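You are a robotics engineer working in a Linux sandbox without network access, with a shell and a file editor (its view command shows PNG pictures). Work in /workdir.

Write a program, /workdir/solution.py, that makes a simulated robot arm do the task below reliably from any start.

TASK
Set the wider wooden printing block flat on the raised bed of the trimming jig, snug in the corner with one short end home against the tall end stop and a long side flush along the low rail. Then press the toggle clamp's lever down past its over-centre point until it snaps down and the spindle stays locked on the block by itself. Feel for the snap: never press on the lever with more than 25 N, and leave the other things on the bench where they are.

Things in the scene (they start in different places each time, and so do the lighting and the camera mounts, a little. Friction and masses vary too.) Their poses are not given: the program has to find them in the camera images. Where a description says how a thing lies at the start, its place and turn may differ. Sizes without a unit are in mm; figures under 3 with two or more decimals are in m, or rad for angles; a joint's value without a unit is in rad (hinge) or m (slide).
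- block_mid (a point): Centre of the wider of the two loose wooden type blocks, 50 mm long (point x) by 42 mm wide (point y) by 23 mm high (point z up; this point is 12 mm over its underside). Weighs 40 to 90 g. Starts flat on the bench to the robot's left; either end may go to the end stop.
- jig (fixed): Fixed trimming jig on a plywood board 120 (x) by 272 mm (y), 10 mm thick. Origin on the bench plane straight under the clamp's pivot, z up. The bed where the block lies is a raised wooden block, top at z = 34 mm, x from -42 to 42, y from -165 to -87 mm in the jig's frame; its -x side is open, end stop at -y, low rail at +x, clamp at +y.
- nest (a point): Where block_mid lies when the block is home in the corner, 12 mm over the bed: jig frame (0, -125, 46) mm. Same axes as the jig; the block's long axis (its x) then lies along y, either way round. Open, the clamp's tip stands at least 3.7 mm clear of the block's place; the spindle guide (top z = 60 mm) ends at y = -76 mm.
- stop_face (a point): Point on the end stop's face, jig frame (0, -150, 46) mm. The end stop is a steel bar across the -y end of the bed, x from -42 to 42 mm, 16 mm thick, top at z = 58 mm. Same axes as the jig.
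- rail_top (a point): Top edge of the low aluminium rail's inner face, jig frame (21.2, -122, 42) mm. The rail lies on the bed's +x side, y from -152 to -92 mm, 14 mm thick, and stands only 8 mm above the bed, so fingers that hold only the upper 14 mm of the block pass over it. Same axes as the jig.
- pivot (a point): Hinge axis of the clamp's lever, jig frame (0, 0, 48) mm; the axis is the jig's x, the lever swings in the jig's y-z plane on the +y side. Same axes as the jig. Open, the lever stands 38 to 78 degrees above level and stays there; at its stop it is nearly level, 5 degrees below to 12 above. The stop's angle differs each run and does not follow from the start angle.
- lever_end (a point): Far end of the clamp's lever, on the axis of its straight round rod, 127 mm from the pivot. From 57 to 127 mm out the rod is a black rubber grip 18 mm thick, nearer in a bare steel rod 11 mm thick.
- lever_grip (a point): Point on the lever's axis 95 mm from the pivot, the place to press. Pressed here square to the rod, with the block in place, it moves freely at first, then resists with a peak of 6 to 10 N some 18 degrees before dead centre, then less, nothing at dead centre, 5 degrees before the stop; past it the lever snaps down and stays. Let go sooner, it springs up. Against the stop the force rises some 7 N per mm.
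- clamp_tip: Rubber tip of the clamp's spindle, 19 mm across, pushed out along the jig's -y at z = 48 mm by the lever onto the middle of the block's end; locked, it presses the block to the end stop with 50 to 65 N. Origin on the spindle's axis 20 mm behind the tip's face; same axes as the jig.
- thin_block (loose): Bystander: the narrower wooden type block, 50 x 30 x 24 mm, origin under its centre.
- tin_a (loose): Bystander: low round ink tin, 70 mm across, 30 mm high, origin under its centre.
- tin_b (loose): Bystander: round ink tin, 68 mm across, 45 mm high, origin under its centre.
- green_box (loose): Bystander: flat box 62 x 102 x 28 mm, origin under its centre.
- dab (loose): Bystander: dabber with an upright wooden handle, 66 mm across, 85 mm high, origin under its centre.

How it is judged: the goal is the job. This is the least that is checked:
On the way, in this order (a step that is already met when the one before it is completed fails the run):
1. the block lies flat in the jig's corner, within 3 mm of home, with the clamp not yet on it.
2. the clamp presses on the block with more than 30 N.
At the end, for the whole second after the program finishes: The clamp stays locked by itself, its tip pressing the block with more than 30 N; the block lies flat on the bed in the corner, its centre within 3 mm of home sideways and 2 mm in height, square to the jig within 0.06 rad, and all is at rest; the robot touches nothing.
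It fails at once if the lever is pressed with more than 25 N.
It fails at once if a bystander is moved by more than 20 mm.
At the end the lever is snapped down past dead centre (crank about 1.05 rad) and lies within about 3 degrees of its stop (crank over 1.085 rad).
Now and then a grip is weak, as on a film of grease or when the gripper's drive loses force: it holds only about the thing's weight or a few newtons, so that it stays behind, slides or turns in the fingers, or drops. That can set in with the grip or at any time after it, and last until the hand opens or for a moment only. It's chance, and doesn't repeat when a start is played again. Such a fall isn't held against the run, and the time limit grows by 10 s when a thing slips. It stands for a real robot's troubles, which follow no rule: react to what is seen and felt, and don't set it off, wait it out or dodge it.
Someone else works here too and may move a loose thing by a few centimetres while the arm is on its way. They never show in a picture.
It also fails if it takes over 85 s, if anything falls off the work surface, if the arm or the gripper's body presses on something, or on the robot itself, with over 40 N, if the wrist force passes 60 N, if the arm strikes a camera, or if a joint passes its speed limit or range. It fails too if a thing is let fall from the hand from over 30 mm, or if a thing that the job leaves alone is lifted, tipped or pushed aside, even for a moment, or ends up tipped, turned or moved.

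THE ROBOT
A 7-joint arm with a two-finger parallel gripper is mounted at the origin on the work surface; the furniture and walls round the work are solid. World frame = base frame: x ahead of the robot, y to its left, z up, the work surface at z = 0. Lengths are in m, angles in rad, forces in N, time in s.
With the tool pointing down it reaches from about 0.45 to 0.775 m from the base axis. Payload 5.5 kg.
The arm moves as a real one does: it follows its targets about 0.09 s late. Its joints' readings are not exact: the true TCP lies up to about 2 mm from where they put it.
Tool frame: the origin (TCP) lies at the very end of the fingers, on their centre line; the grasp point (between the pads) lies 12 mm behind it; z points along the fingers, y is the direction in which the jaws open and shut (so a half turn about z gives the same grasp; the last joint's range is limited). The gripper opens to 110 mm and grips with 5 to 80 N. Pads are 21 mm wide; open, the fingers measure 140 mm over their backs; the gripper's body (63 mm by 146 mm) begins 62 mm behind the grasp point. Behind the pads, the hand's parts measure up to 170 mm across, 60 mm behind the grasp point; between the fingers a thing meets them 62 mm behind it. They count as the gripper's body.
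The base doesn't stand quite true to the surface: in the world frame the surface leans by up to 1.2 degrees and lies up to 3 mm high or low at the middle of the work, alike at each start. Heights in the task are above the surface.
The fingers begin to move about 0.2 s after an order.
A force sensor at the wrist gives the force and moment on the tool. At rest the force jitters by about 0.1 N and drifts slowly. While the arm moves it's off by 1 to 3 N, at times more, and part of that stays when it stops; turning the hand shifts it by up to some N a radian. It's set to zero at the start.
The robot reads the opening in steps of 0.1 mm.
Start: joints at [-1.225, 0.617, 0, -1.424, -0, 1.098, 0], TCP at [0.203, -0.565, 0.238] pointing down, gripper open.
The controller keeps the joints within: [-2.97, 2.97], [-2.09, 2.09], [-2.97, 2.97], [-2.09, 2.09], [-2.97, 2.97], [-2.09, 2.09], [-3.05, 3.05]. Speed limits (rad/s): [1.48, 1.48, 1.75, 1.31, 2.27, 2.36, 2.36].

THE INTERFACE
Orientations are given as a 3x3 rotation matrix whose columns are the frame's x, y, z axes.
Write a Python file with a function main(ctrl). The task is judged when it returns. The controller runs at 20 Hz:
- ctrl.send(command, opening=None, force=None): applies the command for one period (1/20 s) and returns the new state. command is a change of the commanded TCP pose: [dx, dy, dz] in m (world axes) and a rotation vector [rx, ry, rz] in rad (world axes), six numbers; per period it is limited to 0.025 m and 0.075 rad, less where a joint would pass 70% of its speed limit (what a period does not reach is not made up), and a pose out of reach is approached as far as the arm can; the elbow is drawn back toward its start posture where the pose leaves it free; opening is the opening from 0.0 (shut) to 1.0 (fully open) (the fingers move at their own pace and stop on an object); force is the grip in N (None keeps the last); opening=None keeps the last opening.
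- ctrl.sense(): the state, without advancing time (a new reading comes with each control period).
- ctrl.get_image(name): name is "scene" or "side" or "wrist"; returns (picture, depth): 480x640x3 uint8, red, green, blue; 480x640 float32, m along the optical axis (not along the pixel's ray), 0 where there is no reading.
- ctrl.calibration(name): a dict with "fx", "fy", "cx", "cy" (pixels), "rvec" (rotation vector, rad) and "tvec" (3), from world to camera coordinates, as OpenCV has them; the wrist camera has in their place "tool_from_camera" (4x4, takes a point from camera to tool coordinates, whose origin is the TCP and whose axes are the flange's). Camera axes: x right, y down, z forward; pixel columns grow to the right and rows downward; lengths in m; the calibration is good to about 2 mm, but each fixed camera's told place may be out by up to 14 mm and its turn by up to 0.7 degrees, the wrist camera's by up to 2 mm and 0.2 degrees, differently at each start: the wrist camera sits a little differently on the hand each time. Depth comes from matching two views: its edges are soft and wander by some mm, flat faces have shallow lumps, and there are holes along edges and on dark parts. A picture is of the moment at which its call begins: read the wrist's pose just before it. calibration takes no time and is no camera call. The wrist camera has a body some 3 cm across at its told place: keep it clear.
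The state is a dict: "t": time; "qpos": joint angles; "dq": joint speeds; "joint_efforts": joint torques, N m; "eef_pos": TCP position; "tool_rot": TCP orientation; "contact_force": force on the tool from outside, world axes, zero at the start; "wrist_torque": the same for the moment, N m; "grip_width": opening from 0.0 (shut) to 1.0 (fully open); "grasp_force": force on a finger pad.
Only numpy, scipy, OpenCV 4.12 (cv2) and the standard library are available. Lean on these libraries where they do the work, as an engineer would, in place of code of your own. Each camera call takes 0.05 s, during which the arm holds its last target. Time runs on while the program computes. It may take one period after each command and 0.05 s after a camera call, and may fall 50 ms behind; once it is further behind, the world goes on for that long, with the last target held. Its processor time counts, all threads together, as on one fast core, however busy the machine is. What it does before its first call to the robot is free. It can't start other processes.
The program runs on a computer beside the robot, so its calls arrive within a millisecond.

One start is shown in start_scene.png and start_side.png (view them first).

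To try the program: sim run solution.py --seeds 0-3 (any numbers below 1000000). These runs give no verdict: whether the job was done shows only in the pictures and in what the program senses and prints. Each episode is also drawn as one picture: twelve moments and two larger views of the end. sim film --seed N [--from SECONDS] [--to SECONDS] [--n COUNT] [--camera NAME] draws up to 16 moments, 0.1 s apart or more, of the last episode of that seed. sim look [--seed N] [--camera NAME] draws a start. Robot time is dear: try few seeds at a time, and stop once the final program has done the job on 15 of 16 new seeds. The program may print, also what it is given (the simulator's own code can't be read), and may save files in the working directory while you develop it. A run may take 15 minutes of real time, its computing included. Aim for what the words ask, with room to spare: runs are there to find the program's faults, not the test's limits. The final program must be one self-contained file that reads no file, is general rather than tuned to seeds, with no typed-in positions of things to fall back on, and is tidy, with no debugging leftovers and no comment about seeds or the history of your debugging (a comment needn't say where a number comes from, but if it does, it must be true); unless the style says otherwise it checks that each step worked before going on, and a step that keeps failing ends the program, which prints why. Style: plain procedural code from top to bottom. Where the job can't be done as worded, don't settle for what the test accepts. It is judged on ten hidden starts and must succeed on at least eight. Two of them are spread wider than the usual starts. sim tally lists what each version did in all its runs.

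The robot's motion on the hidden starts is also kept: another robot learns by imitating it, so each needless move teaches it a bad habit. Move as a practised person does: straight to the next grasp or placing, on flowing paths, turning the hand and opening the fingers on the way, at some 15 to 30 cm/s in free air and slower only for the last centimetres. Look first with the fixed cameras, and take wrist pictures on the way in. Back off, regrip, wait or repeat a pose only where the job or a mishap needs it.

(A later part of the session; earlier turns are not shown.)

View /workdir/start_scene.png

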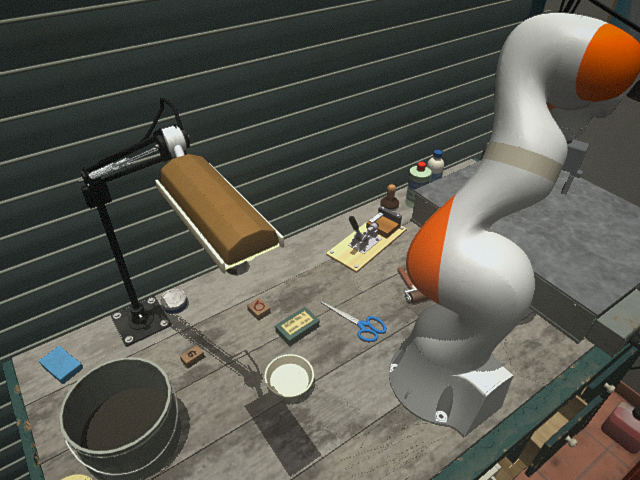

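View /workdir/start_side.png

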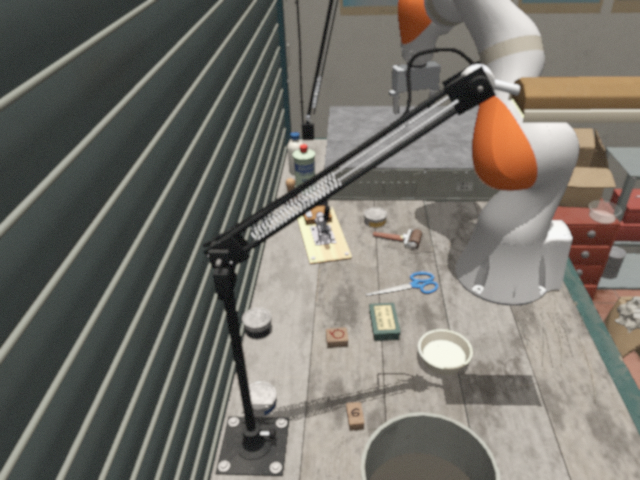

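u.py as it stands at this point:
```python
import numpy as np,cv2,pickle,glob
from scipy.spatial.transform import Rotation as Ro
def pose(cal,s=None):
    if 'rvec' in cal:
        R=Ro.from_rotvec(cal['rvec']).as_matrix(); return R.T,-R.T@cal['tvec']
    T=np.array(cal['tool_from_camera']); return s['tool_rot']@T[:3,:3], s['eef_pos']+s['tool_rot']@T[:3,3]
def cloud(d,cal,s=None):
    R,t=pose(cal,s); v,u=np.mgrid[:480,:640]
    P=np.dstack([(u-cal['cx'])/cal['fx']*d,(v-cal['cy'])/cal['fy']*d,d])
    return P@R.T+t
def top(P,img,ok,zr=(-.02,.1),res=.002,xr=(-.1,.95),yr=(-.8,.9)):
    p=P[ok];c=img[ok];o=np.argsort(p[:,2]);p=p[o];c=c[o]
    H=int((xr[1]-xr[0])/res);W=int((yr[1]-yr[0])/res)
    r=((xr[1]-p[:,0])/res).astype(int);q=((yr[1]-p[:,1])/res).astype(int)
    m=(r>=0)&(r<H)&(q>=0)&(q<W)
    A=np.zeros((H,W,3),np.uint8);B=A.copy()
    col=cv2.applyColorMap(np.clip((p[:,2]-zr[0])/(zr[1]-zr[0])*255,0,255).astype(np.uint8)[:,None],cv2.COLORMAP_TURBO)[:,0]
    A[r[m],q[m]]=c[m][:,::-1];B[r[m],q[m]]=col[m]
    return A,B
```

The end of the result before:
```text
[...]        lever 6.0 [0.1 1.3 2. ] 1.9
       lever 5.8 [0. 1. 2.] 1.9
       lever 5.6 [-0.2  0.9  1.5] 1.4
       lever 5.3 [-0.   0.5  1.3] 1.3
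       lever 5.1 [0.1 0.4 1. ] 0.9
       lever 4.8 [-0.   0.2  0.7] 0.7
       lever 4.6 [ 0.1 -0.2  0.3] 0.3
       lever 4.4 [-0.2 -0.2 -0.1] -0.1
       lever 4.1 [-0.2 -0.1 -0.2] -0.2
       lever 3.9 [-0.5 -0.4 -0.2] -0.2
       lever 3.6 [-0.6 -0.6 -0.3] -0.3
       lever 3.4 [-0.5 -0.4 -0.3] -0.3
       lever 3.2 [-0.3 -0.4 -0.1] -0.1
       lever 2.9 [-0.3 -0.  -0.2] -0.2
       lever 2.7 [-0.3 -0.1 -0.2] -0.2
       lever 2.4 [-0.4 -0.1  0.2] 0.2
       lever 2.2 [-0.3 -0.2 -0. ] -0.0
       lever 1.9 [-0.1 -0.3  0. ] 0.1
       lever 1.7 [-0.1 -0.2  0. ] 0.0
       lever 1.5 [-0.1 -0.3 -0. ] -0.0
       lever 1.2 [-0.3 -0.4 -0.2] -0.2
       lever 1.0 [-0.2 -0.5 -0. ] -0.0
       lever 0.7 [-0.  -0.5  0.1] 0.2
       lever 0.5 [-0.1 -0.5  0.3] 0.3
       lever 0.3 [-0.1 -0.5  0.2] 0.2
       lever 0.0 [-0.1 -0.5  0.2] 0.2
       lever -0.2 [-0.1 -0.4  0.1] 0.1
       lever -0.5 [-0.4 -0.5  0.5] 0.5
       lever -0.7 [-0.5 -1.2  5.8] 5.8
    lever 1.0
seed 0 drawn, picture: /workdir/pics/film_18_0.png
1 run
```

View /workdir/pics/film_18_0.png

```bash
cd /workdir; cat > v.py <<'E'
from u import *
import sys
np.set_printoptions(precision=3,suppress=True,linewidth=170)
f=sorted(glob.glob('d/run*'))[int(sys.argv[1]) if len(sys.argv)>1 else -1]
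LOG,V=pickle.load(open(f,'rb'))
I=[v['rgb'][...,::-1] for s,v in V];I+=[I[0]*0]*(-len(I)%3)
cv2.imwrite('a.png',np.vstack([np.hstack(I[i:i+3]) for i in range(0,len(I),3)]))
if len(sys.argv)>2:
  a,b=map(float,sys.argv[2].split(':'))
  for (p0,s0),(p,s) in zip(LOG,LOG[1:]):
    if a<s['t']<b: print(f"{s['t']:.2f}",p,'v',round(np.linalg.norm(s['eef_pos']-s0['eef_pos'])/(s['t']-s0['t']),3),'e',((s['eef_pos']-p[:3])*1e3).round(1),'F',s['contact_force'].round(1),round(s['grip_width']*110,1),round(s['grasp_force'],1))
E
python3 v.py -1 0:12
```

View /workdir/a.png

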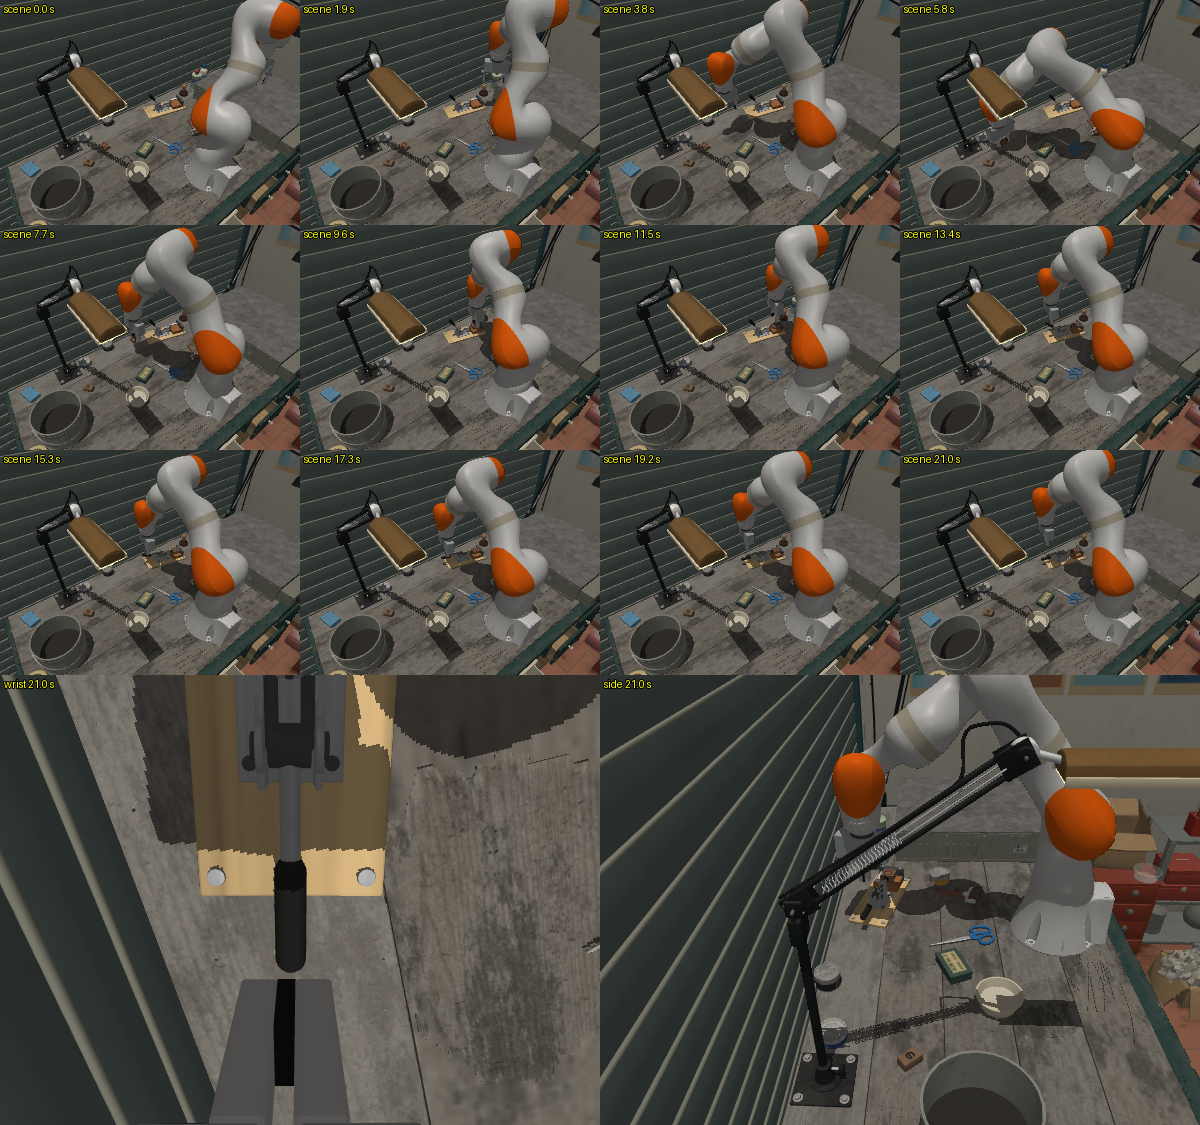

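```text
0.31 [ 0.205 -0.562  0.237 -0.001 -0.001  1.921] v 0.017 e [-1.4 -1.9  0.1] F [-0.6 -0.5  0.2] 110.1 0.0
0.36 [ 0.207 -0.559  0.237 -0.001 -0.001  1.926] v 0.03 e [-2.5 -3.5  0.2] F [-1.1 -0.4  0.3] 110.1 0.0
0.41 [ 0.21  -0.555  0.237 -0.001 -0.001  1.933] v 0.052 e [-4.  -5.5  0.3] F [-1.5 -1.4  0.4] 110.1 0.0
0.46 [ 0.214 -0.549  0.237 -0.001 -0.001  1.941] v 0.081 e [-5.5 -7.7  0.4] F [-1.1 -1.3  0.2] 110.1 0.0
0.51 [ 0.219 -0.543  0.236 -0.001 -0.001  1.952] v 0.112 e [-6.9 -9.8  0.5] F [-1.6 -0.8 -0.1] 110.1 0.0
0.56 [ 0.224 -0.535  0.236 -0.001 -0.001  1.965] v 0.143 e [ -8.3 -11.9   0.7] F [-1.7 -0.3 -0.7] 110.1 0.0
0.61 [ 0.231 -0.526  0.235 -0.001 -0.     1.98 ] v 0.173 e [ -9.7 -13.9   0.8] F [-2.2 -0.9  0. ] 110.1 0.0
0.66 [ 0.238 -0.515  0.235 -0.001 -0.     1.997] v 0.203 e [-11.1 -15.9   0.9] F [-1.8 -0.6  0.2] 110.1 0.0
0.71 [ 0.245 -0.505  0.234 -0.001 -0.     2.014] v 0.231 e [-11.9 -17.1   1. ] F [-2.6 -1.1  0.4] 110.1 0.0
0.76 [ 0.253 -0.494  0.233 -0.001 -0.     2.032] v 0.249 e [-12.2 -17.6   1. ] F [-3.1 -1.5  0.9] 110.1 0.0
0.81 [ 0.26  -0.483  0.233 -0.001 -0.     2.049] v 0.256 e [-12.2 -17.8   1. ] F [-2.3 -0.3 -0.3] 110.1 0.0
0.86 [ 0.268 -0.473  0.232 -0.001 -0.     2.066] v 0.259 e [-12.2 -17.8   1.1] F [-0.6 -1.3 -0.2] 110.1 0.0
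0.91 [ 0.275 -0.462  0.232 -0.001 -0.     2.084] v 0.26 e [-12.2 -17.9   1.1] F [-1.6 -0.5 -1. ] 110.1 0.0
0.96 [ 0.283 -0.452  0.231 -0.001 -0.     2.101] v 0.26 e [-12.2 -17.9   1.1] F [-2.5 -0.7 -0.4] 110.1 0.0
1.01 [ 0.29  -0.441  0.23  -0.001 -0.     2.118] v 0.26 e [-12.2 -17.9   1.1] F [-1.   0.5 -0.5] 110.1 0.0
1.06 [ 0.298 -0.43   0.23  -0.001 -0.     2.136] v 0.26 e [-12.2 -17.9   1.1] F [-2.  1. -0.] 110.1 0.0
1.11 [ 0.305 -0.42   0.229 -0.001 -0.     2.153] v 0.26 e [-12.2 -17.9   1.1] F [-1.8  0.6 -0.2] 110.1 0.0
1.16 [ 0.312 -0.409  0.228 -0.001 -0.     2.17 ] v 0.26 e [-12.2 -17.9   1.1] F [-1.7  0.4 -0. ] 110.1 0.0
1.21 [ 0.32  -0.398  0.228 -0.001 -0.     2.188] v 0.26 e [-12.2 -17.9   1.1] F [-1.3  1.3 -0.5] 110.1 0.0
1.26 [ 0.327 -0.388  0.227 -0.001 -0.     2.205] v 0.26 e [-12.2 -17.9   1.1] F [-3.   0.2 -0.1] 110.1 0.0
1.31 [ 0.335 -0.377  0.227 -0.001 -0.     2.222] v 0.26 e [-12.2 -17.9   1.1] F [-4.2  0.6 -0.7] 110.1 0.0
1.36 [ 0.342 -0.366  0.226 -0.001 -0.     2.24 ] v 0.26 e [-12.2 -17.9   1.1] F [-2.8  1.9 -1.1] 110.1 0.0
1.41 [ 0.35  -0.356  0.225 -0.001 -0.     2.257] v 0.26 e [-12.3 -17.9   1.1] F [-3.2  1.1 -0.8] 110.1 0.0
1.46 [ 0.357 -0.345  0.225 -0.001 -0.     2.274] v 0.26 e [-12.4 -17.8   1.1] F [-3.  -0.2 -0.8] 110.1 0.0
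1.51 [ 0.365 -0.335  0.224 -0.001 -0.     2.291] v 0.26 e [-12.8 -17.5   1.1] F [-2.6  0.7 -0.6] 110.1 0.0
1.56 [ 0.374 -0.325  0.223 -0.001 -0.     2.308] v 0.26 e [-13.4 -17.    1.1] F [-4.5  0.9  0.3] 110.1 0.0
1.61 [ 0.382 -0.315  0.223 -0.001 -0.     2.324] v 0.259 e [-13.8 -16.7   1.2] F [-3.6  1.5  0.9] 110.1 0.0
1.66 [ 0.391 -0.306  0.222 -0.001 -0.     2.34 ] v 0.26 e [-14.3 -16.4   1.2] F [-3.4  0.2  0.5] 110.1 0.0
1.71 [ 0.4   -0.296  0.221 -0.001 -0.     2.355] v 0.26 e [-14.5 -16.1   1.2] F [-3.3  0.5 -0.3] 110.1 0.0
1.76 [ 0.409 -0.287  0.22  -0.    -0.     2.371] v 0.26 e [-14.7 -15.9   1.3] F [-4.3  0.6 -1. ] 110.1 0.0
1.81 [ 0.418 -0.278  0.22  -0.    -0.     2.387] v 0.26 e [-14.9 -15.9   1.3] F [-4.5  0.5 -0.9] 110.1 0.0
1.86 [ 0.427 -0.268  0.219 -0.    -0.     2.402] v 0.26 e [-14.9 -15.9   1.3] F [-3.1 -1.2 -0.4] 110.1 0.0
1.91 [ 0.436 -0.259  0.218 -0.    -0.     2.418] v 0.26 e [-14.8 -15.9   1.3] F [-3.7 -0.7  0.1] 110.1 0.0
1.96 [ 0.445 -0.249  0.217 -0.    -0.     2.434] v 0.26 e [-14.6 -16.1   1.2] F [-3.3 -1.3 -0.3] 110.1 0.0
2.01 [ 0.453 -0.24   0.217 -0.    -0.     2.45 ] v 0.26 e [-14.4 -16.3   1.2] F [-3.8 -1.  -0. ] 110.1 0.0
2.06 [ 0.461 -0.23   0.216 -0.    -0.     2.467] v 0.26 e [-14.  -16.7   1.2] F [-4.2 -0.5  0.1] 110.1 0.0
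2.11 [ 0.469 -0.219  0.215 -0.    -0.     2.484] v 0.26 e [-13.5 -17.1   1.1] F [-4.5 -0.3  0.1] 110.1 0.0
2.16 [ 0.477 -0.209  0.215 -0.    -0.     2.501] v 0.26 e [-12.8 -17.6   1.1] F [-5.3 -0.6 -0.6] 110.1 0.0
2.21 [ 0.484 -0.198  0.214 -0.    -0.     2.519] v 0.26 e [-11.9 -18.2   1. ] F [-6.2 -1.1  0. ] 110.1 0.0
2.26 [ 0.49  -0.186  0.214 -0.    -0.     2.537] v 0.26 e [-10.7 -18.9   0.9] F [-4.  -0.5  0.8] 110.1 0.0
2.31 [ 0.497 -0.168  0.213 -0.    -0.     2.566] v 0.27 e [-11.  -25.4   0.9] F [-5.7 -3.1  1.2] 110.1 0.0
2.41 [ 0.501 -0.149  0.213 -0.     0.     2.596] v 0.249 e [ -5.9 -21.4   0.7] F [-5.4 -5.  -0.2] 110.1 0.0
2.46 [ 0.504 -0.136  0.212 -0.     0.     2.615] v 0.244 e [ -5.1 -22.4   0.9] F [-5.7 -1.9 -0.6] 110.1 0.0
2.51 [ 0.506 -0.123  0.211 -0.     0.     2.634] v 0.275 e [ -4.  -21.9   1.1] F [-6.2 -1.5 -0.9] 110.1 0.0
2.56 [ 0.508 -0.111  0.21  -0.     0.     2.654] v 0.268 e [ -3.1 -21.6   1.3] F [-5.7 -0.9  0.6] 110.1 0.0
2.61 [ 0.509 -0.098  0.209 -0.     0.001  2.673] v 0.262 e [ -2.4 -21.6   1.6] F [-6.  -1.5 -0.4] 110.1 0.0
2.66 [ 0.51  -0.085  0.208 -0.     0.001  2.692] v 0.261 e [ -1.8 -21.6   1.8] F [-5.8 -1.2 -0.1] 110.1 0.0
2.71 [ 0.51  -0.072  0.207 -0.001  0.001  2.711] v 0.26 e [ -1.2 -21.6   2. ] F [-6.4 -0.5 -0.9] 110.1 0.0
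2.76 [ 0.511 -0.059  0.205 -0.001  0.001  2.73 ] v 0.26 e [ -0.7 -21.6   2.2] F [-5.2  0.  -1.1] 110.1 0.0
2.81 [ 0.511 -0.046  0.204 -0.001  0.002  2.748] v 0.26 e [ -0.3 -21.6   2.4] F [-6.2 -1.6 -0.5] 110.1 0.0
2.86 [ 0.511 -0.033  0.202 -0.001  0.002  2.767] v 0.26 e [  0.1 -21.6   2.6] F [-6.6 -2.2  0.3] 110.1 0.0
2.91 [ 0.51  -0.014  0.2   -0.001  0.002  2.794] v 0.27 e [  0.8 -27.5   3.5] F [-6.2 -5.5  0.1] 110.1 0.0
3.01 [ 0.509  0.005  0.197 -0.002  0.003  2.822] v 0.249 e [  1.3 -22.    3.2] F [-8.5 -7.3  0.8] 110.1 0.0
3.06 [ 0.508  0.018  0.195 -0.002  0.003  2.84 ] v 0.245 e [  1.8 -22.7   3.4] F [-6.7 -2.8  1.3] 110.1 0.0
3.11 [ 0.507  0.031  0.193 -0.002  0.004  2.858] v 0.275 e [  2.1 -21.9   3.5] F [-6.3 -0.5 -0.2] 110.1 0.0
3.16 [ 0.505  0.044  0.19  -0.002  0.004  2.875] v 0.268 e [  2.4 -21.5   3.6] F [-7.9 -2.  -0.6] 110.1 0.0
3.21 [ 0.504  0.056  0.188 -0.002  0.004  2.893] v 0.262 e [  2.7 -21.3   3.8] F [-8.1 -3.  -0. ] 110.1 0.0
3.26 [ 0.502  0.069  0.186 -0.003  0.005  2.911] v 0.261 e [  2.9 -21.2   3.9] F [-7.  -2.2  0.3] 110.1 0.0
3.31 [ 0.5    0.082  0.183 -0.003  0.005  2.928] v 0.26 e [  3.1 -21.1   4.1] F [-6.8 -3.6 -0.2] 110.1 0.0
3.36 [ 0.499  0.094  0.181 -0.003  0.006  2.945] v 0.26 e [  3.3 -21.1   4.2] F [-8.  -3.8 -0.5] 110.1 0.0
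3.41 [ 0.497  0.107  0.178 -0.003  0.006  2.963] v 0.26 e [  3.4 -21.    4.4] F [-9.  -3.1  0.6] 110.1 0.0
3.46 [ 0.495  0.119  0.175 -0.004  0.007  2.98 ] v 0.26 e [  3.6 -21.    4.6] F [-8.1 -2.6  0.3] 110.1 0.0
3.51 [ 0.491  0.138  0.171 -0.004  0.007  3.005] v 0.27 e [  4.7 -26.6   6.1] F [-7.1 -5.6 -0.2] 110.1 0.0
3.61 [ 0.488  0.157  0.166 -0.004  0.008  3.031] v 0.249 e [  4.  -21.3   5.4] F [-8.3 -6.7 -0.5] 110.1 0.0
3.66 [ 0.486  0.169  0.163 -0.005  0.008  3.047] v 0.246 e [  4.4 -21.9   5.7] F [-9.1 -4.6 -0.6] 110.1 0.0
3.71 [ 0.483  0.181  0.159 -0.005  0.009  3.064] v 0.274 e [  4.4 -21.1   5.9] F [-8.8 -4.   0.2] 110.1 0.0
3.76 [ 0.481  0.194  0.155 -0.005  0.009  3.081] v 0.268 e [  4.4 -20.6   6.1] F [-8.2 -3.5  0.9] 110.1 0.0
3.81 [ 0.478  0.206  0.152 -0.005  0.01   3.097] v 0.262 e [  4.4 -20.4   6.3] F [-8.2 -3.9 -0.3] 110.1 0.0
3.86 [ 0.476  0.218  0.147 -0.006  0.01   3.113] v 0.261 e [  4.5 -20.3   6.6] F [-8.6 -3.6 -0.1] 110.1 0.0
3.91 [ 0.473  0.23   0.143 -0.006  0.011  3.129] v 0.261 e [  4.5 -20.1   7. ] F [-8.2 -3.7 -0.4] 110.1 0.0
3.96 [ 0.47   0.242  0.139 -0.006  0.011  3.145] v 0.26 e [  4.5 -20.    7.3] F [-9.5 -3.1 -0.2] 110.1 0.0
4.01 [ 0.468  0.254  0.134 -0.006  0.011  3.161] v 0.26 e [  4.6 -19.8   7.7] F [-9.3 -3.2  0.1] 110.1 0.0
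4.06 [ 0.465  0.265  0.129 -0.007  0.012  3.177] v 0.26 e [  4.6 -19.7   8.2] F [-9.1 -4.6  1.5] 110.1 0.0
4.11 [ 0.461  0.283  0.121 -0.007  0.013  3.2  ] v 0.27 e [  5.8 -24.7  11.2] F [-8.1 -7.5  2.2] 110.1 0.0
4.21 [ 0.459  0.3    0.112 -0.008  0.013  3.221] v 0.249 e [  3.5 -19.5  10.3] F [-8.9 -8.6  2.8] 110.1 0.0
4.26 [ 0.458  0.311  0.105 -0.009  0.012  3.233] v 0.246 e [  2.9 -19.9  11.2] F [-9.3 -6.4  1.8] 110.1 0.0
4.31 [ 0.457  0.322  0.098 -0.011  0.012  3.244] v 0.274 e [  1.9 -18.8  11.8] F [-10.1  -4.1   0. ] 110.1 0.0
4.36 [ 0.457  0.332  0.09  -0.013  0.011  3.254] v 0.267 e [  1.1 -17.9  12.7] F [-10.3  -4.5  -0.2] 110.1 0.0
4.41 [ 0.457  0.341  0.081 -0.014  0.011  3.263] v 0.262 e [  0.5 -16.8  13.8] F [-11.   -3.3   0.9] 100.9 0.0
4.46 [ 0.457  0.349  0.072 -0.016  0.01   3.27 ] v 0.258 e [  0.1 -14.7  14.6] F [-9.1 -3.2 -0.3] 84.1 0.0
4.51 [ 0.458  0.355  0.063 -0.017  0.009  3.275] v 0.246 e [ -0.2 -11.6  14.8] F [-9.5 -3.2 -0.3] 72.3 0.0
4.56 [ 0.458  0.359  0.051 -0.018  0.009  3.279] v 0.23 e [-0.3 -8.7 17.9] F [-9.3 -2.3  0.8] 68.2 0.0
4.66 [ 0.458  0.36   0.042 -0.018  0.009  3.283] v 0.174 e [-0.5 -1.8 11.3] F [-9.8 -4.6  0.9] 66.3 0.0
4.71 [ 0.458  0.36   0.036 -0.018  0.008  3.287] v 0.13 e [-0.2 -0.5 10.9] F [-9.9 -5.   0.5] 66.1 0.0
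4.76 [ 0.458  0.36   0.03  -0.018  0.008  3.289] v 0.131 e [-0.2  0.1 10.1] F [-10.   -5.5  -0.3] 66.0 0.0
4.81 [ 0.458  0.36   0.026 -0.018  0.008  3.289] v 0.12 e [-0.1  0.1  8.6] F [-10.   -5.9  -1. ] 66.0 0.0
4.86 [ 0.458  0.36   0.022 -0.018  0.008  3.289] v 0.103 e [-0.1  0.   7.4] F [-9.5 -5.9 -0.9] 66.0 0.0
4.91 [ 0.458  0.36   0.018 -0.018  0.008  3.289] v 0.09 e [-0.1 -0.   6.9] F [-9.3 -5.5 -0.1] 66.0 0.0
4.96 [ 0.458  0.36   0.014 -0.018  0.008  3.289] v 0.083 e [-0.  -0.   6.7] F [-9.8 -5.3  0.1] 66.0 0.0
5.01 [ 0.458  0.36   0.01  -0.018  0.008  3.289] v 0.08 e [-0.   0.   6.4] F [-9.4 -5.6 -0.2] 66.0 0.0
5.06 [ 0.458  0.36   0.008 -0.018  0.008  3.289] v 0.075 e [-0.  -0.   4.8] F [-9.7 -5.8 -1.2] 66.0 0.0
5.11 [ 0.458  0.36   0.007 -0.018  0.008  3.289] v 0.058 e [-0.1 -0.   3.2] F [-10.5  -5.4  -1.4] 66.0 0.0
5.16 [ 0.458  0.36   0.007 -0.018  0.008  3.289] v 0.038 e [-0.1 -0.1  1.5] F [-10.5  -5.7  -1.5] 66.0 0.0
5.21 [ 0.458  0.36   0.007 -0.018  0.008  3.289] v 0.019 e [-0.1 -0.1  0.5] F [-10.   -5.7  -0.6] 66.0 0.0
5.26 [ 0.458  0.36   0.007 -0.018  0.008  3.289] v 0.007 e [-0.1 -0.   0.1] F [-9.9 -5.5  0. ] 66.0 0.0
5.31 [ 0.458  0.36   0.007 -0.018  0.008  3.289] v 0.002 e [-0. -0.  0.] F [-9.9 -5.4 -0.1] 56.9 0.0
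5.36 [ 0.458  0.36   0.007 -0.018  0.008  3.289] v 0.001 e [-0. -0.  0.] F [-9.3 -6.4  1.3] 41.6 30.9
5.41 [ 0.458  0.36   0.007 -0.018  0.008  3.289] v 0.0 e [-0.  0.  0.] F [-10.2  -5.4   0.8] 41.6 30.0
5.46 [ 0.458  0.36   0.009 -0.018  0.008  3.289] v 0.003 e [-0.1 -0.  -1.6] F [-10.1  -5.5  -1.5] 41.6 30.0
5.51 [ 0.458  0.36   0.01  -0.018  0.008  3.289] v 0.017 e [-0.1 -0.1 -2.5] F [-10.1  -5.6  -1.1] 41.6 30.0
5.56 [ 0.458  0.36   0.014 -0.018  0.008  3.289] v 0.032 e [-0.1 -0.1 -4.4] F [-9.7 -5.2 -1.4] 41.6 30.0
5.61 [ 0.458  0.36   0.019 -0.018  0.008  3.289] v 0.053 e [-0.1 -0.1 -6.8] F [-9.9 -5.  -2. ] 41.6 30.0
5.66 [ 0.458  0.36   0.025 -0.018  0.008  3.289] v 0.08 e [-0.1 -0.1 -8.7] F [-9.6 -5.1 -1.7] 41.6 30.0
5.71 [ 0.458  0.36   0.031 -0.018  0.008  3.289] v 0.102 e [-0.1 -0.1 -9.6] F [-9.4 -6.2 -0.9] 41.6 30.0
5.76 [ 0.458  0.36   0.036 -0.018  0.008  3.289] v 0.113 e [-0.1 -0.1 -9.6] F [-9.7 -5.8 -0.7] 41.6 30.0
5.81 [ 0.458  0.36   0.041 -0.018  0.008  3.289] v 0.113 e [ 0.  -0.  -8.3] F [-9.4 -5.3  0.2] 41.6 30.0
5.86 [ 0.458  0.359  0.044 -0.018  0.008  3.287] v 0.1 e [ 0.   0.2 -7.1] F [-9.7 -5.5 -0.1] 41.6 30.0
5.91 [ 0.458  0.358  0.049 -0.018  0.008  3.275] v 0.088 e [-0.2  1.3 -7.7] F [-9.6 -5.1 -0.8] 41.6 30.0
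5.96 [ 0.459  0.355  0.055 -0.018  0.008  3.247] v 0.093 e [-0.6  3.4 -8.5] F [-9.6 -4.  -1. ] 41.6 30.0
6.01 [ 0.46   0.35   0.06  -0.018  0.008  3.205] v 0.109 e [-0.9  6.  -8.8] F [-9.7 -2.8 -0.4] 41.6 30.0
6.06 [ 0.46   0.345  0.065 -0.018  0.008  3.155] v 0.126 e [-1.2  8.  -8.3] F [-9.3 -3.3 -0.5] 41.6 30.0
6.11 [ 0.461  0.339  0.069 -0.017  0.008  3.105] v 0.136 e [-1.3  8.9 -7.2] F [-9.3 -3.5  0.2] 41.6 30.0
6.16 [ 0.462  0.334  0.072 -0.017  0.008  3.055] v 0.137 e [-1.3  9.3 -6.1] F [-10.   -3.7   0.3] 41.6 30.0
6.21 [ 0.463  0.328  0.075 -0.017  0.008  3.005] v 0.134 e [-1.3  9.5 -5.3] F [-9.9 -4.1  0.1] 41.6 30.0
6.26 [ 0.464  0.322  0.077 -0.017  0.008  2.955] v 0.131 e [-1.2  9.6 -4.7] F [-10.  -4.  -0.] 41.6 30.0
6.31 [ 0.464  0.316  0.08  -0.017  0.008  2.905] v 0.129 e [-1.2  9.7 -4.3] F [-9.7 -3.7 -0.7] 41.6 30.0
6.36 [ 0.465  0.31   0.082 -0.017  0.008  2.855] v 0.127 e [-1.3  9.8 -3.9] F [-8.4 -2.9 -0.6] 41.6 30.0
6.41 [ 0.466  0.304  0.084 -0.017  0.009  2.805] v 0.127 e [-1.3  9.9 -3.6] F [-8.2 -2.3 -0.8] 41.6 30.0
6.46 [ 0.467  0.298  0.086 -0.017  0.009  2.755] v 0.127 e [-1.3 10.  -3.4] F [-7.8 -2.2 -1.2] 41.6 30.0
6.51 [ 0.467  0.292  0.088 -0.017  0.009  2.705] v 0.128 e [-1.3 10.1 -3.2] F [-9.1 -2.2 -1.1] 41.6 30.0
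6.56 [ 0.468  0.286  0.089 -0.017  0.009  2.655] v 0.128 e [-1.3 10.2 -3. ] F [-8.7 -2.8 -0.9] 41.6 30.0
6.61 [ 0.469  0.28   0.091 -0.017  0.009  2.605] v 0.129 e [-1.3 10.3 -2.9] F [-7.1 -1.3 -0.8] 41.6 30.0
6.66 [ 0.47   0.274  0.093 -0.017  0.009  2.555] v 0.129 e [-1.3 10.5 -2.7] F [-4.7 -0.8 -0.8] 41.6 30.0
6.71 [ 0.471  0.267  0.094 -0.017  0.009  2.505] v 0.13 e [-1.3 10.6 -2.6] F [-4.5 -0.6  0.2] 41.6 30.0
6.76 [ 0.471  0.261  0.095 -0.017  0.009  2.455] v 0.132 e [-1.3 10.7 -2.5] F [-5.7 -0.8 -0.5] 41.6 30.0
6.81 [ 0.472  0.254  0.097 -0.016  0.009  2.405] v 0.133 e [-1.3 10.9 -2.4] F [-4.7 -1.1 -1. ] 41.6 30.0
6.86 [ 0.473  0.247  0.098 -0.016  0.009  2.355] v 0.134 e [-1.3 11.  -2.3] F [-4.  -0.5  0.3] 41.6 30.0
6.91 [ 0.474  0.241  0.099 -0.016  0.009  2.305] v 0.136 e [-1.3 11.2 -2.2] F [-5.   0.6  0. ] 41.6 30.0
6.96 [ 0.475  0.234  0.101 -0.016  0.009  2.255] v 0.137 e [-1.3 11.3 -2.2] F [-4.3 -0.2 -0.4] 41.6 30.0
7.01 [ 0.475  0.227  0.102 -0.016  0.009  2.205] v 0.139 e [-1.3 11.5 -2.1] F [-3.5  0.  -0.3] 41.6 30.0
7.06 [ 0.476  0.22   0.103 -0.016  0.009  2.155] v 0.141 e [-1.3 11.7 -2. ] F [-3.3  0.2 -0.1] 41.6 30.0
7.11 [ 0.477  0.213  0.104 -0.016  0.009  2.105] v 0.143 e [-1.3 11.9 -2. ] F [-2.7  1.  -0.2] 41.6 30.0
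7.16 [ 0.478  0.205  0.105 -0.016  0.009  2.055] v 0.145 e [-1.3 12.1 -1.9] F [-1.5  1.8  0.9] 41.6 30.0
7.21 [ 0.479  0.198  0.106 -0.016  0.01   2.005] v 0.148 e [-1.3 12.4 -1.9] F [-1.9  0.8 -0.5] 41.6 30.0
7.26 [ 0.479  0.19   0.107 -0.016  0.01   1.955] v 0.151 e [-1.3 12.6 -1.8] F [-1.3  1.3 -1.3] 41.6 30.0
7.31 [ 0.48   0.182  0.108 -0.016  0.01   1.905] v 0.154 e [-1.3 12.9 -1.8] F [-0.5  0.8 -0.7] 41.6 30.0
7.36 [ 0.481  0.174  0.109 -0.016  0.01   1.855] v 0.157 e [-1.3 13.3 -1.7] F [ 0.1  0.4 -0.3] 41.6 30.0
7.41 [ 0.482  0.166  0.11  -0.016  0.01   1.805] v 0.161 e [-1.3 13.7 -1.7] F [-0.3  1.3 -0.5] 41.6 30.0
7.46 [ 0.483  0.157  0.111 -0.016  0.01   1.755] v 0.165 e [-1.3 14.1 -1.6] F [ 0.4  1.6 -0.7] 41.6 30.0
7.51 [ 0.483  0.148  0.112 -0.015  0.01   1.705] v 0.171 e [-1.3 14.6 -1.6] F [ 0.6  0.6 -1.1] 41.6 30.0
7.56 [ 0.484  0.139  0.113 -0.015  0.01   1.655] v 0.177 e [-1.3 15.2 -1.6] F [ 1.9  0.7 -1.2] 41.6 30.0
7.61 [ 0.485  0.129  0.114 -0.015  0.01   1.605] v 0.184 e [-1.2 16.  -1.6] F [ 1.6  0.  -1.7] 41.6 30.0
7.66 [ 0.486  0.118  0.115 -0.015  0.01   1.555] v 0.193 e [-1.2 16.9 -1.5] F [ 1.5 -0.5 -1. ] 41.6 30.0
7.71 [ 0.487  0.107  0.116 -0.015  0.01   1.505] v 0.204 e [-1.2 18.1 -1.5] F [ 2.3  1.  -1.1] 41.6 30.0
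7.76 [ 0.487  0.095  0.117 -0.015  0.01   1.455] v 0.219 e [-1.2 19.8 -1.5] F [ 2.4  0.5 -0. ] 41.6 30.0
7.81 [ 0.488  0.082  0.118 -0.015  0.01   1.411] v 0.237 e [-1.1 21.  -1.5] F [ 4.2  0.3 -1.3] 41.6 30.0
7.86 [ 0.489  0.069  0.118 -0.015  0.01   1.374] v 0.251 e [-0.9 21.5 -1.3] F [ 4.7 -1.   0.4] 41.6 30.0
7.91 [ 0.489  0.056  0.119 -0.015  0.01   1.347] v 0.257 e [-0.7 21.6 -1.2] F [3.8 0.2 0.5] 41.6 30.0
7.96 [ 0.489  0.043  0.12  -0.015  0.01   1.332] v 0.259 e [-0.4 21.7 -1. ] F [ 4.1 -1.4 -1. ] 41.6 30.0
8.01 [ 0.489  0.03   0.12  -0.015  0.01   1.329] v 0.26 e [ 0.1 21.7 -0.8] F [ 4.1 -2.8 -1.2] 41.6 30.0
8.06 [ 0.488  0.017  0.12  -0.015  0.01   1.329] v 0.26 e [ 1.7 21.6 -0.7] F [ 5.3 -1.6 -1.4] 41.6 30.0
8.11 [ 0.485  0.004  0.121 -0.015  0.01   1.329] v 0.259 e [ 3.7 21.3 -0.6] F [ 5.4 -2.5  0. ] 41.6 30.0
8.16 [ 0.481 -0.008  0.121 -0.015  0.01   1.329] v 0.26 e [ 5.4 20.9 -0.6] F [ 4.5 -2.7 -0.9] 41.6 30.0
8.21 [ 0.476 -0.021  0.121 -0.015  0.01   1.329] v 0.26 e [ 6.6 20.6 -0.5] F [ 3.6 -1.5 -0.2] 41.6 30.0
8.26 [ 0.472 -0.033  0.121 -0.015  0.01   1.329] v 0.26 e [ 7.2 20.4 -0.5] F [ 5.7 -2.8 -1. ] 41.6 30.0
8.31 [ 0.468 -0.045  0.122 -0.015  0.01   1.329] v 0.26 e [ 7.4 20.4 -0.4] F [ 4.4 -2.7 -1. ] 41.6 30.0
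8.36 [ 0.464 -0.057  0.122 -0.015  0.01   1.329] v 0.26 e [ 7.1 20.5 -0.3] F [ 3.9 -3.9 -0.6] 41.6 30.0
8.41 [ 0.461 -0.07   0.122 -0.015  0.01   1.329] v 0.26 e [ 6.3 20.7 -0.3] F [ 4.  -2.4 -0.4] 41.6 30.0
8.46 [ 0.458 -0.083  0.122 -0.015  0.01   1.329] v 0.259 e [ 4.9 21.1 -0.2] F [ 2.9 -2.  -0.4] 41.6 30.0
8.51 [ 0.458 -0.096  0.122 -0.015  0.01   1.329] v 0.258 e [ 2.9 21.4 -0. ] F [ 3.  -0.5 -0.7] 41.6 30.0
8.56 [ 0.458 -0.109  0.121 -0.015  0.01   1.329] v 0.257 e [ 0.8 21.6  0.6] F [ 3.1 -2.9 -0.7] 41.6 30.0
8.61 [ 0.459 -0.122  0.12  -0.015  0.01   1.329] v 0.258 e [-0.5 21.6  1.7] F [ 3.6 -3.4 -1.5] 41.6 30.0
8.66 [ 0.46  -0.134  0.118 -0.015  0.01   1.329] v 0.259 e [-1.4 21.5  2.8] F [ 4.1 -4.3 -1.4] 41.6 30.0
8.71 [ 0.462 -0.147  0.115 -0.015  0.01   1.329] v 0.259 e [-2.1 21.3  3.9] F [ 4.  -3.5  0.9] 41.6 30.0
8.76 [ 0.464 -0.159  0.112 -0.015  0.01   1.329] v 0.259 e [-2.7 21.   4.9] F [ 5.8 -1.9 -0.1] 41.6 30.0
8.81 [ 0.467 -0.171  0.108 -0.015  0.01   1.329] v 0.258 e [-3.3 20.1  5.8] F [ 4.5 -2.5 -1.1] 41.6 30.0
8.86 [ 0.469 -0.181  0.104 -0.015  0.01   1.329] v 0.251 e [-3.7 18.   6.5] F [ 3.4 -3.4 -1.8] 41.6 30.0
8.91 [ 0.473 -0.192  0.097 -0.015  0.01   1.329] v 0.239 e [-5.3 18.3  8.9] F [ 3.3 -3.   0.7] 41.6 30.0
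9.01 [ 0.478 -0.198  0.092 -0.015  0.01   1.329] v 0.184 e [-5.8  7.9  6.2] F [ 2.4 -3.1  0.8] 41.6 30.0
9.06 [ 0.483 -0.2    0.089 -0.016  0.011  1.329] v 0.131 e [-7.   5.7  6. ] F [ 2.8 -3.9 -0.6] 41.6 30.0
9.11 [ 0.488 -0.201  0.085 -0.017  0.011  1.33 ] v 0.13 e [-7.5  3.8  5.9] F [ 3.5 -3.6 -1. ] 41.6 30.0
9.16 [ 0.492 -0.203  0.081 -0.017  0.011  1.33 ] v 0.123 e [-7.4  2.7  6.3] F [ 4.8 -2.9 -0.3] 41.6 30.0
9.21 [ 0.495 -0.204  0.077 -0.017  0.011  1.33 ] v 0.12 e [-6.   1.8  6.7] F [ 4.6 -3.6 -1.3] 41.6 30.0
9.26 [ 0.497 -0.204  0.074 -0.017  0.011  1.33 ] v 0.108 e [-4.2  1.2  6.4] F [ 5.6 -2.7 -0.7] 41.6 30.0
9.31 [ 0.498 -0.204  0.07  -0.017  0.011  1.33 ] v 0.094 e [-3.2  0.8  6.3] F [ 5.  -3.  -1.3] 41.6 30.0
9.36 [ 0.499 -0.205  0.066 -0.017  0.011  1.33 ] v 0.085 e [-2.5  0.6  6.3] F [ 5.1 -2.  -0.8] 41.6 30.0
9.41 [ 0.5   -0.205  0.062 -0.017  0.011  1.33 ] v 0.081 e [-1.8  0.5  6.4] F [ 4.4 -2.4  0. ] 41.6 30.0
9.46 [ 0.5   -0.205  0.059 -0.017  0.011  1.33 ] v 0.078 e [-0.9  0.6  5.9] F [ 4.8 -2.6 -0.8] 41.6 30.0
9.51 [ 0.5   -0.206  0.057 -0.017  0.011  1.33 ] v 0.071 e [-0.4  0.7  4.7] F [ 4.5 -2.1 -1.7] 41.6 30.0
9.56 [ 0.5   -0.206  0.055 -0.017  0.011  1.33 ] v 0.058 e [-0.2  0.7  3.8] F [ 4.8 -2.3 -1.5] 41.6 30.0
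9.61 [ 0.5   -0.206  0.053 -0.017  0.011  1.33 ] v 0.047 e [-0.1  0.7  3.3] F [ 5.1 -2.6 -0.4] 41.6 30.0
9.66 [ 0.5   -0.207  0.052 -0.017  0.011  1.33 ] v 0.039 e [-0.1  0.5  2.3] F [ 4.7 -2.9 -1.1] 41.6 30.0
9.71 [ 0.5   -0.207  0.051 -0.017  0.011  1.33 ] v 0.03 e [-0.1  0.4  1.9] F [ 4.3 -2.6 -1.4] 41.6 30.0
9.76 [ 0.5   -0.207  0.051 -0.017  0.011  1.33 ] v 0.022 e [-0.1  0.2  1. ] F [ 4.6 -2.6 -1.3] 41.6 30.0
9.81 [ 0.5   -0.207  0.051 -0.017  0.011  1.33 ] v 0.013 e [-0.1  0.1  0.4] F [ 4.4 -2.6 -1.2] 41.6 30.0
9.86 [ 0.5   -0.207  0.051 -0.017  0.011  1.33 ] v 0.005 e [-0.1  0.   0.1] F [ 4.3 -2.5 -1. ] 41.6 30.0
9.91 [ 0.5   -0.207  0.051 -0.017  0.011  1.33 ] v 0.002 e [-0.1  0.   0. ] F [ 4.4 -2.4 -0.7] 41.6 30.0
9.96 [ 0.5   -0.207  0.05  -0.017  0.011  1.33 ] v 0.001 e [-0.   0.   0.3] F [ 4.4 -2.5 -0.5] 41.6 30.0
10.01 [ 0.5   -0.207  0.05  -0.017  0.011  1.33 ] v 0.003 e [-0.   0.   0.4] F [ 3.1 -1.3  5.7] 41.6 30.0
10.06 [ 0.501 -0.207  0.05  -0.017  0.011  1.33 ] v 0.002 e [-0.2  0.3  0.3] F [ 1.6  0.1 13.6] 41.6 30.0
10.11 [ 0.501 -0.208  0.05  -0.017  0.011  1.33 ] v 0.005 e [-0.1  0.5  0.3] F [ 1.9  0.5 14.4] 41.6 30.0
10.16 [ 0.501 -0.208  0.05  -0.017  0.011  1.33 ] v 0.005 e [-0.   0.5  0.3] F [ 2.4  1.1 14. ] 41.6 30.0
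10.21 [ 0.501 -0.208  0.05  -0.017  0.011  1.33 ] v 0.006 e [-0.   0.4  0.3] F [ 2.4  0.9 13.9] 41.6 30.0
10.26 [ 0.501 -0.208  0.05  -0.017  0.011  1.33 ] v 0.005 e [-0.   0.4  0.3] F [ 2.3  0.9 13.8] 41.6 30.0
10.31 [ 0.501 -0.208  0.05  -0.017  0.011  1.33 ] v 0.005 e [-0.   0.4  0.3] F [ 2.5  0.6 13.9] 41.6 30.0
10.36 [ 0.501 -0.209  0.05  -0.017  0.011  1.33 ] v 0.005 e [-0.1  0.4  0.3] F [ 2.5  0.6 13.9] 41.6 30.0
10.41 [ 0.502 -0.209  0.05  -0.017  0.011  1.33 ] v 0.005 e [-0.1  0.4  0.3] F [ 2.3  1.  14. ] 41.6 30.0
10.46 [ 0.502 -0.209  0.05  -0.017  0.011  1.33 ] v 0.005 e [-0.1  0.4  0.3] F [ 2.3  2.4 14.3] 41.6 30.0
10.51 [ 0.502 -0.209  0.05  -0.017  0.011  1.33 ] v 0.002 e [-0.1  0.5  0.3] F [ 0.8  4.4 16.9] 41.6 30.0
10.56 [ 0.502 -0.209  0.05  -0.017  0.011  1.33 ] v 0.001 e [-0.1  0.4  0.3] F [-1.2  5.7 19.2] 41.6 30.0
10.61 [ 0.502 -0.209  0.05  -0.017  0.011  1.33 ] v 0.0 e [-0.1  0.4  0.3] F [-1.7  5.9 19.6] 41.6 30.0
10.66 [ 0.502 -0.209  0.05  -0.017  0.011  1.33 ] v 0.0 e [-0.1  0.4  0.3] F [-1.6  5.9 19.7] 41.6 30.0
10.71 [ 0.502 -0.209  0.05  -0.017  0.011  1.33 ] v 0.0 e [-0.1  0.4  0.3] F [-1.5  5.8 19.3] 41.6 30.0
10.76 [ 0.502 -0.209  0.05  -0.017  0.011  1.33 ] v 0.007 e [0.  0.1 0.1] F [ 3.9 -2.5 -0. ] 49.2 0.0
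10.81 [ 0.502 -0.209  0.05  -0.017  0.011  1.33 ] v 0.003 e [0. 0. 0.] F [ 4.3 -2.3 -0.1] 53.6 0.0
10.86 [ 0.502 -0.209  0.052 -0.017  0.011  1.33 ] v 0.003 e [-0.   0.  -1.5] F [ 4.3 -2.3 -0.9] 55.2 0.0
10.91 [ 0.502 -0.209  0.054 -0.017  0.011  1.33 ] v 0.017 e [-0.1  0.  -2.4] F [ 4.8 -2.4 -0.8] 55.6 0.0
10.96 [ 0.502 -0.209  0.057 -0.017  0.011  1.33 ] v 0.031 e [-0.1  0.  -4.3] F [ 5.  -2.2 -1.7] 55.9 0.0
11.01 [ 0.502 -0.209  0.062 -0.017  0.011  1.33 ] v 0.053 e [-0.1  0.1 -6.8] F [ 4.5 -2.4 -1.8] 55.9 0.0
11.06 [ 0.502 -0.209  0.068 -0.017  0.011  1.33 ] v 0.08 e [-0.1  0.1 -8.8] F [ 4.8 -2.  -1.3] 56.1 0.0
11.11 [ 0.502 -0.209  0.074 -0.017  0.011  1.33 ] v 0.103 e [-0.1  0.  -9.6] F [ 4.4 -3.1 -1.3] 56.1 0.0
11.16 [ 0.502 -0.209  0.08  -0.017  0.011  1.33 ] v 0.114 e [-0.   0.  -9.9] F [ 3.8 -1.7 -1. ] 56.1 0.0
11.21 [ 0.502 -0.209  0.086 -0.017  0.011  1.33 ] v 0.118 e [  0.   0. -10.] F [ 4.  -1.4 -0.9] 56.1 0.0
11.26 [ 0.502 -0.209  0.095 -0.017  0.011  1.33 ] v 0.125 e [ -0.   -0.  -12.7] F [ 4.  -2.9 -1.4] 56.1 0.0
11.36 [ 0.503 -0.206  0.104 -0.017  0.011  1.33 ] v 0.113 e [ -0.6  -3.  -10. ] F [ 3.9 -4.4 -2. ] 56.1 0.0
11.41 [ 0.504 -0.2    0.109 -0.017  0.011  1.33 ] v 0.117 e [ -1.7  -6.8 -10.1] F [ 4.2 -5.4 -1.6] 56.1 0.0
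11.46 [ 0.506 -0.192  0.115 -0.017  0.011  1.33 ] v 0.146 e [ -2.6 -10.6  -9.3] F [ 4.4 -5.  -0.7] 56.1 0.0
11.51 [ 0.508 -0.183  0.12  -0.017  0.011  1.33 ] v 0.171 e [ -3.4 -14.   -8.7] F [ 4.1 -4.5 -1. ] 56.1 0.0
11.56 [ 0.511 -0.171  0.124 -0.017  0.011  1.33 ] v 0.2 e [ -4.1 -17.1  -8.1] F [ 3.3 -4.4  0.3] 46.9 0.0
11.61 [ 0.514 -0.159  0.128 -0.016  0.011  1.33 ] v 0.229 e [ -4.5 -19.   -7.3] F [ 3.5 -4.1  0.3] 30.1 0.0
11.66 [ 0.517 -0.147  0.132 -0.016  0.011  1.33 ] v 0.248 e [ -4.7 -19.9  -6.4] F [ 4.6 -3.8  1.1] 12.3 0.0
11.71 [ 0.52  -0.135  0.135 -0.016  0.011  1.33 ] v 0.256 e [ -4.8 -20.4  -5.6] F [ 4.1 -3.2  0.7] 4.2 0.0
11.76 [ 0.523 -0.123  0.137 -0.016  0.01   1.33 ] v 0.259 e [ -4.8 -20.6  -4.9] F [ 4.7 -3.4  0.9] 1.5 0.0
11.81 [ 0.526 -0.111  0.14  -0.015  0.01   1.33 ] v 0.259 e [ -4.7 -20.3  -4.1] F [ 3.8 -2.8  0.7] 0.5 0.0
11.86 [ 0.529 -0.1    0.141 -0.015  0.01   1.33 ] v 0.253 e [ -4.4 -18.9  -3.3] F [ 3.5 -2.6  0.8] 0.4 0.0
11.91 [ 0.531 -0.091  0.142 -0.015  0.01   1.33 ] v 0.235 e [ -3.9 -16.9  -2.4] F [ 5.6 -1.3  1.1] 0.4 0.0
11.96 [ 0.533 -0.083  0.143 -0.015  0.01   1.33 ] v 0.21 e [ -3.4 -14.6  -1.7] F [ 5.8 -1.4 -0.3] 0.4 0.0
```

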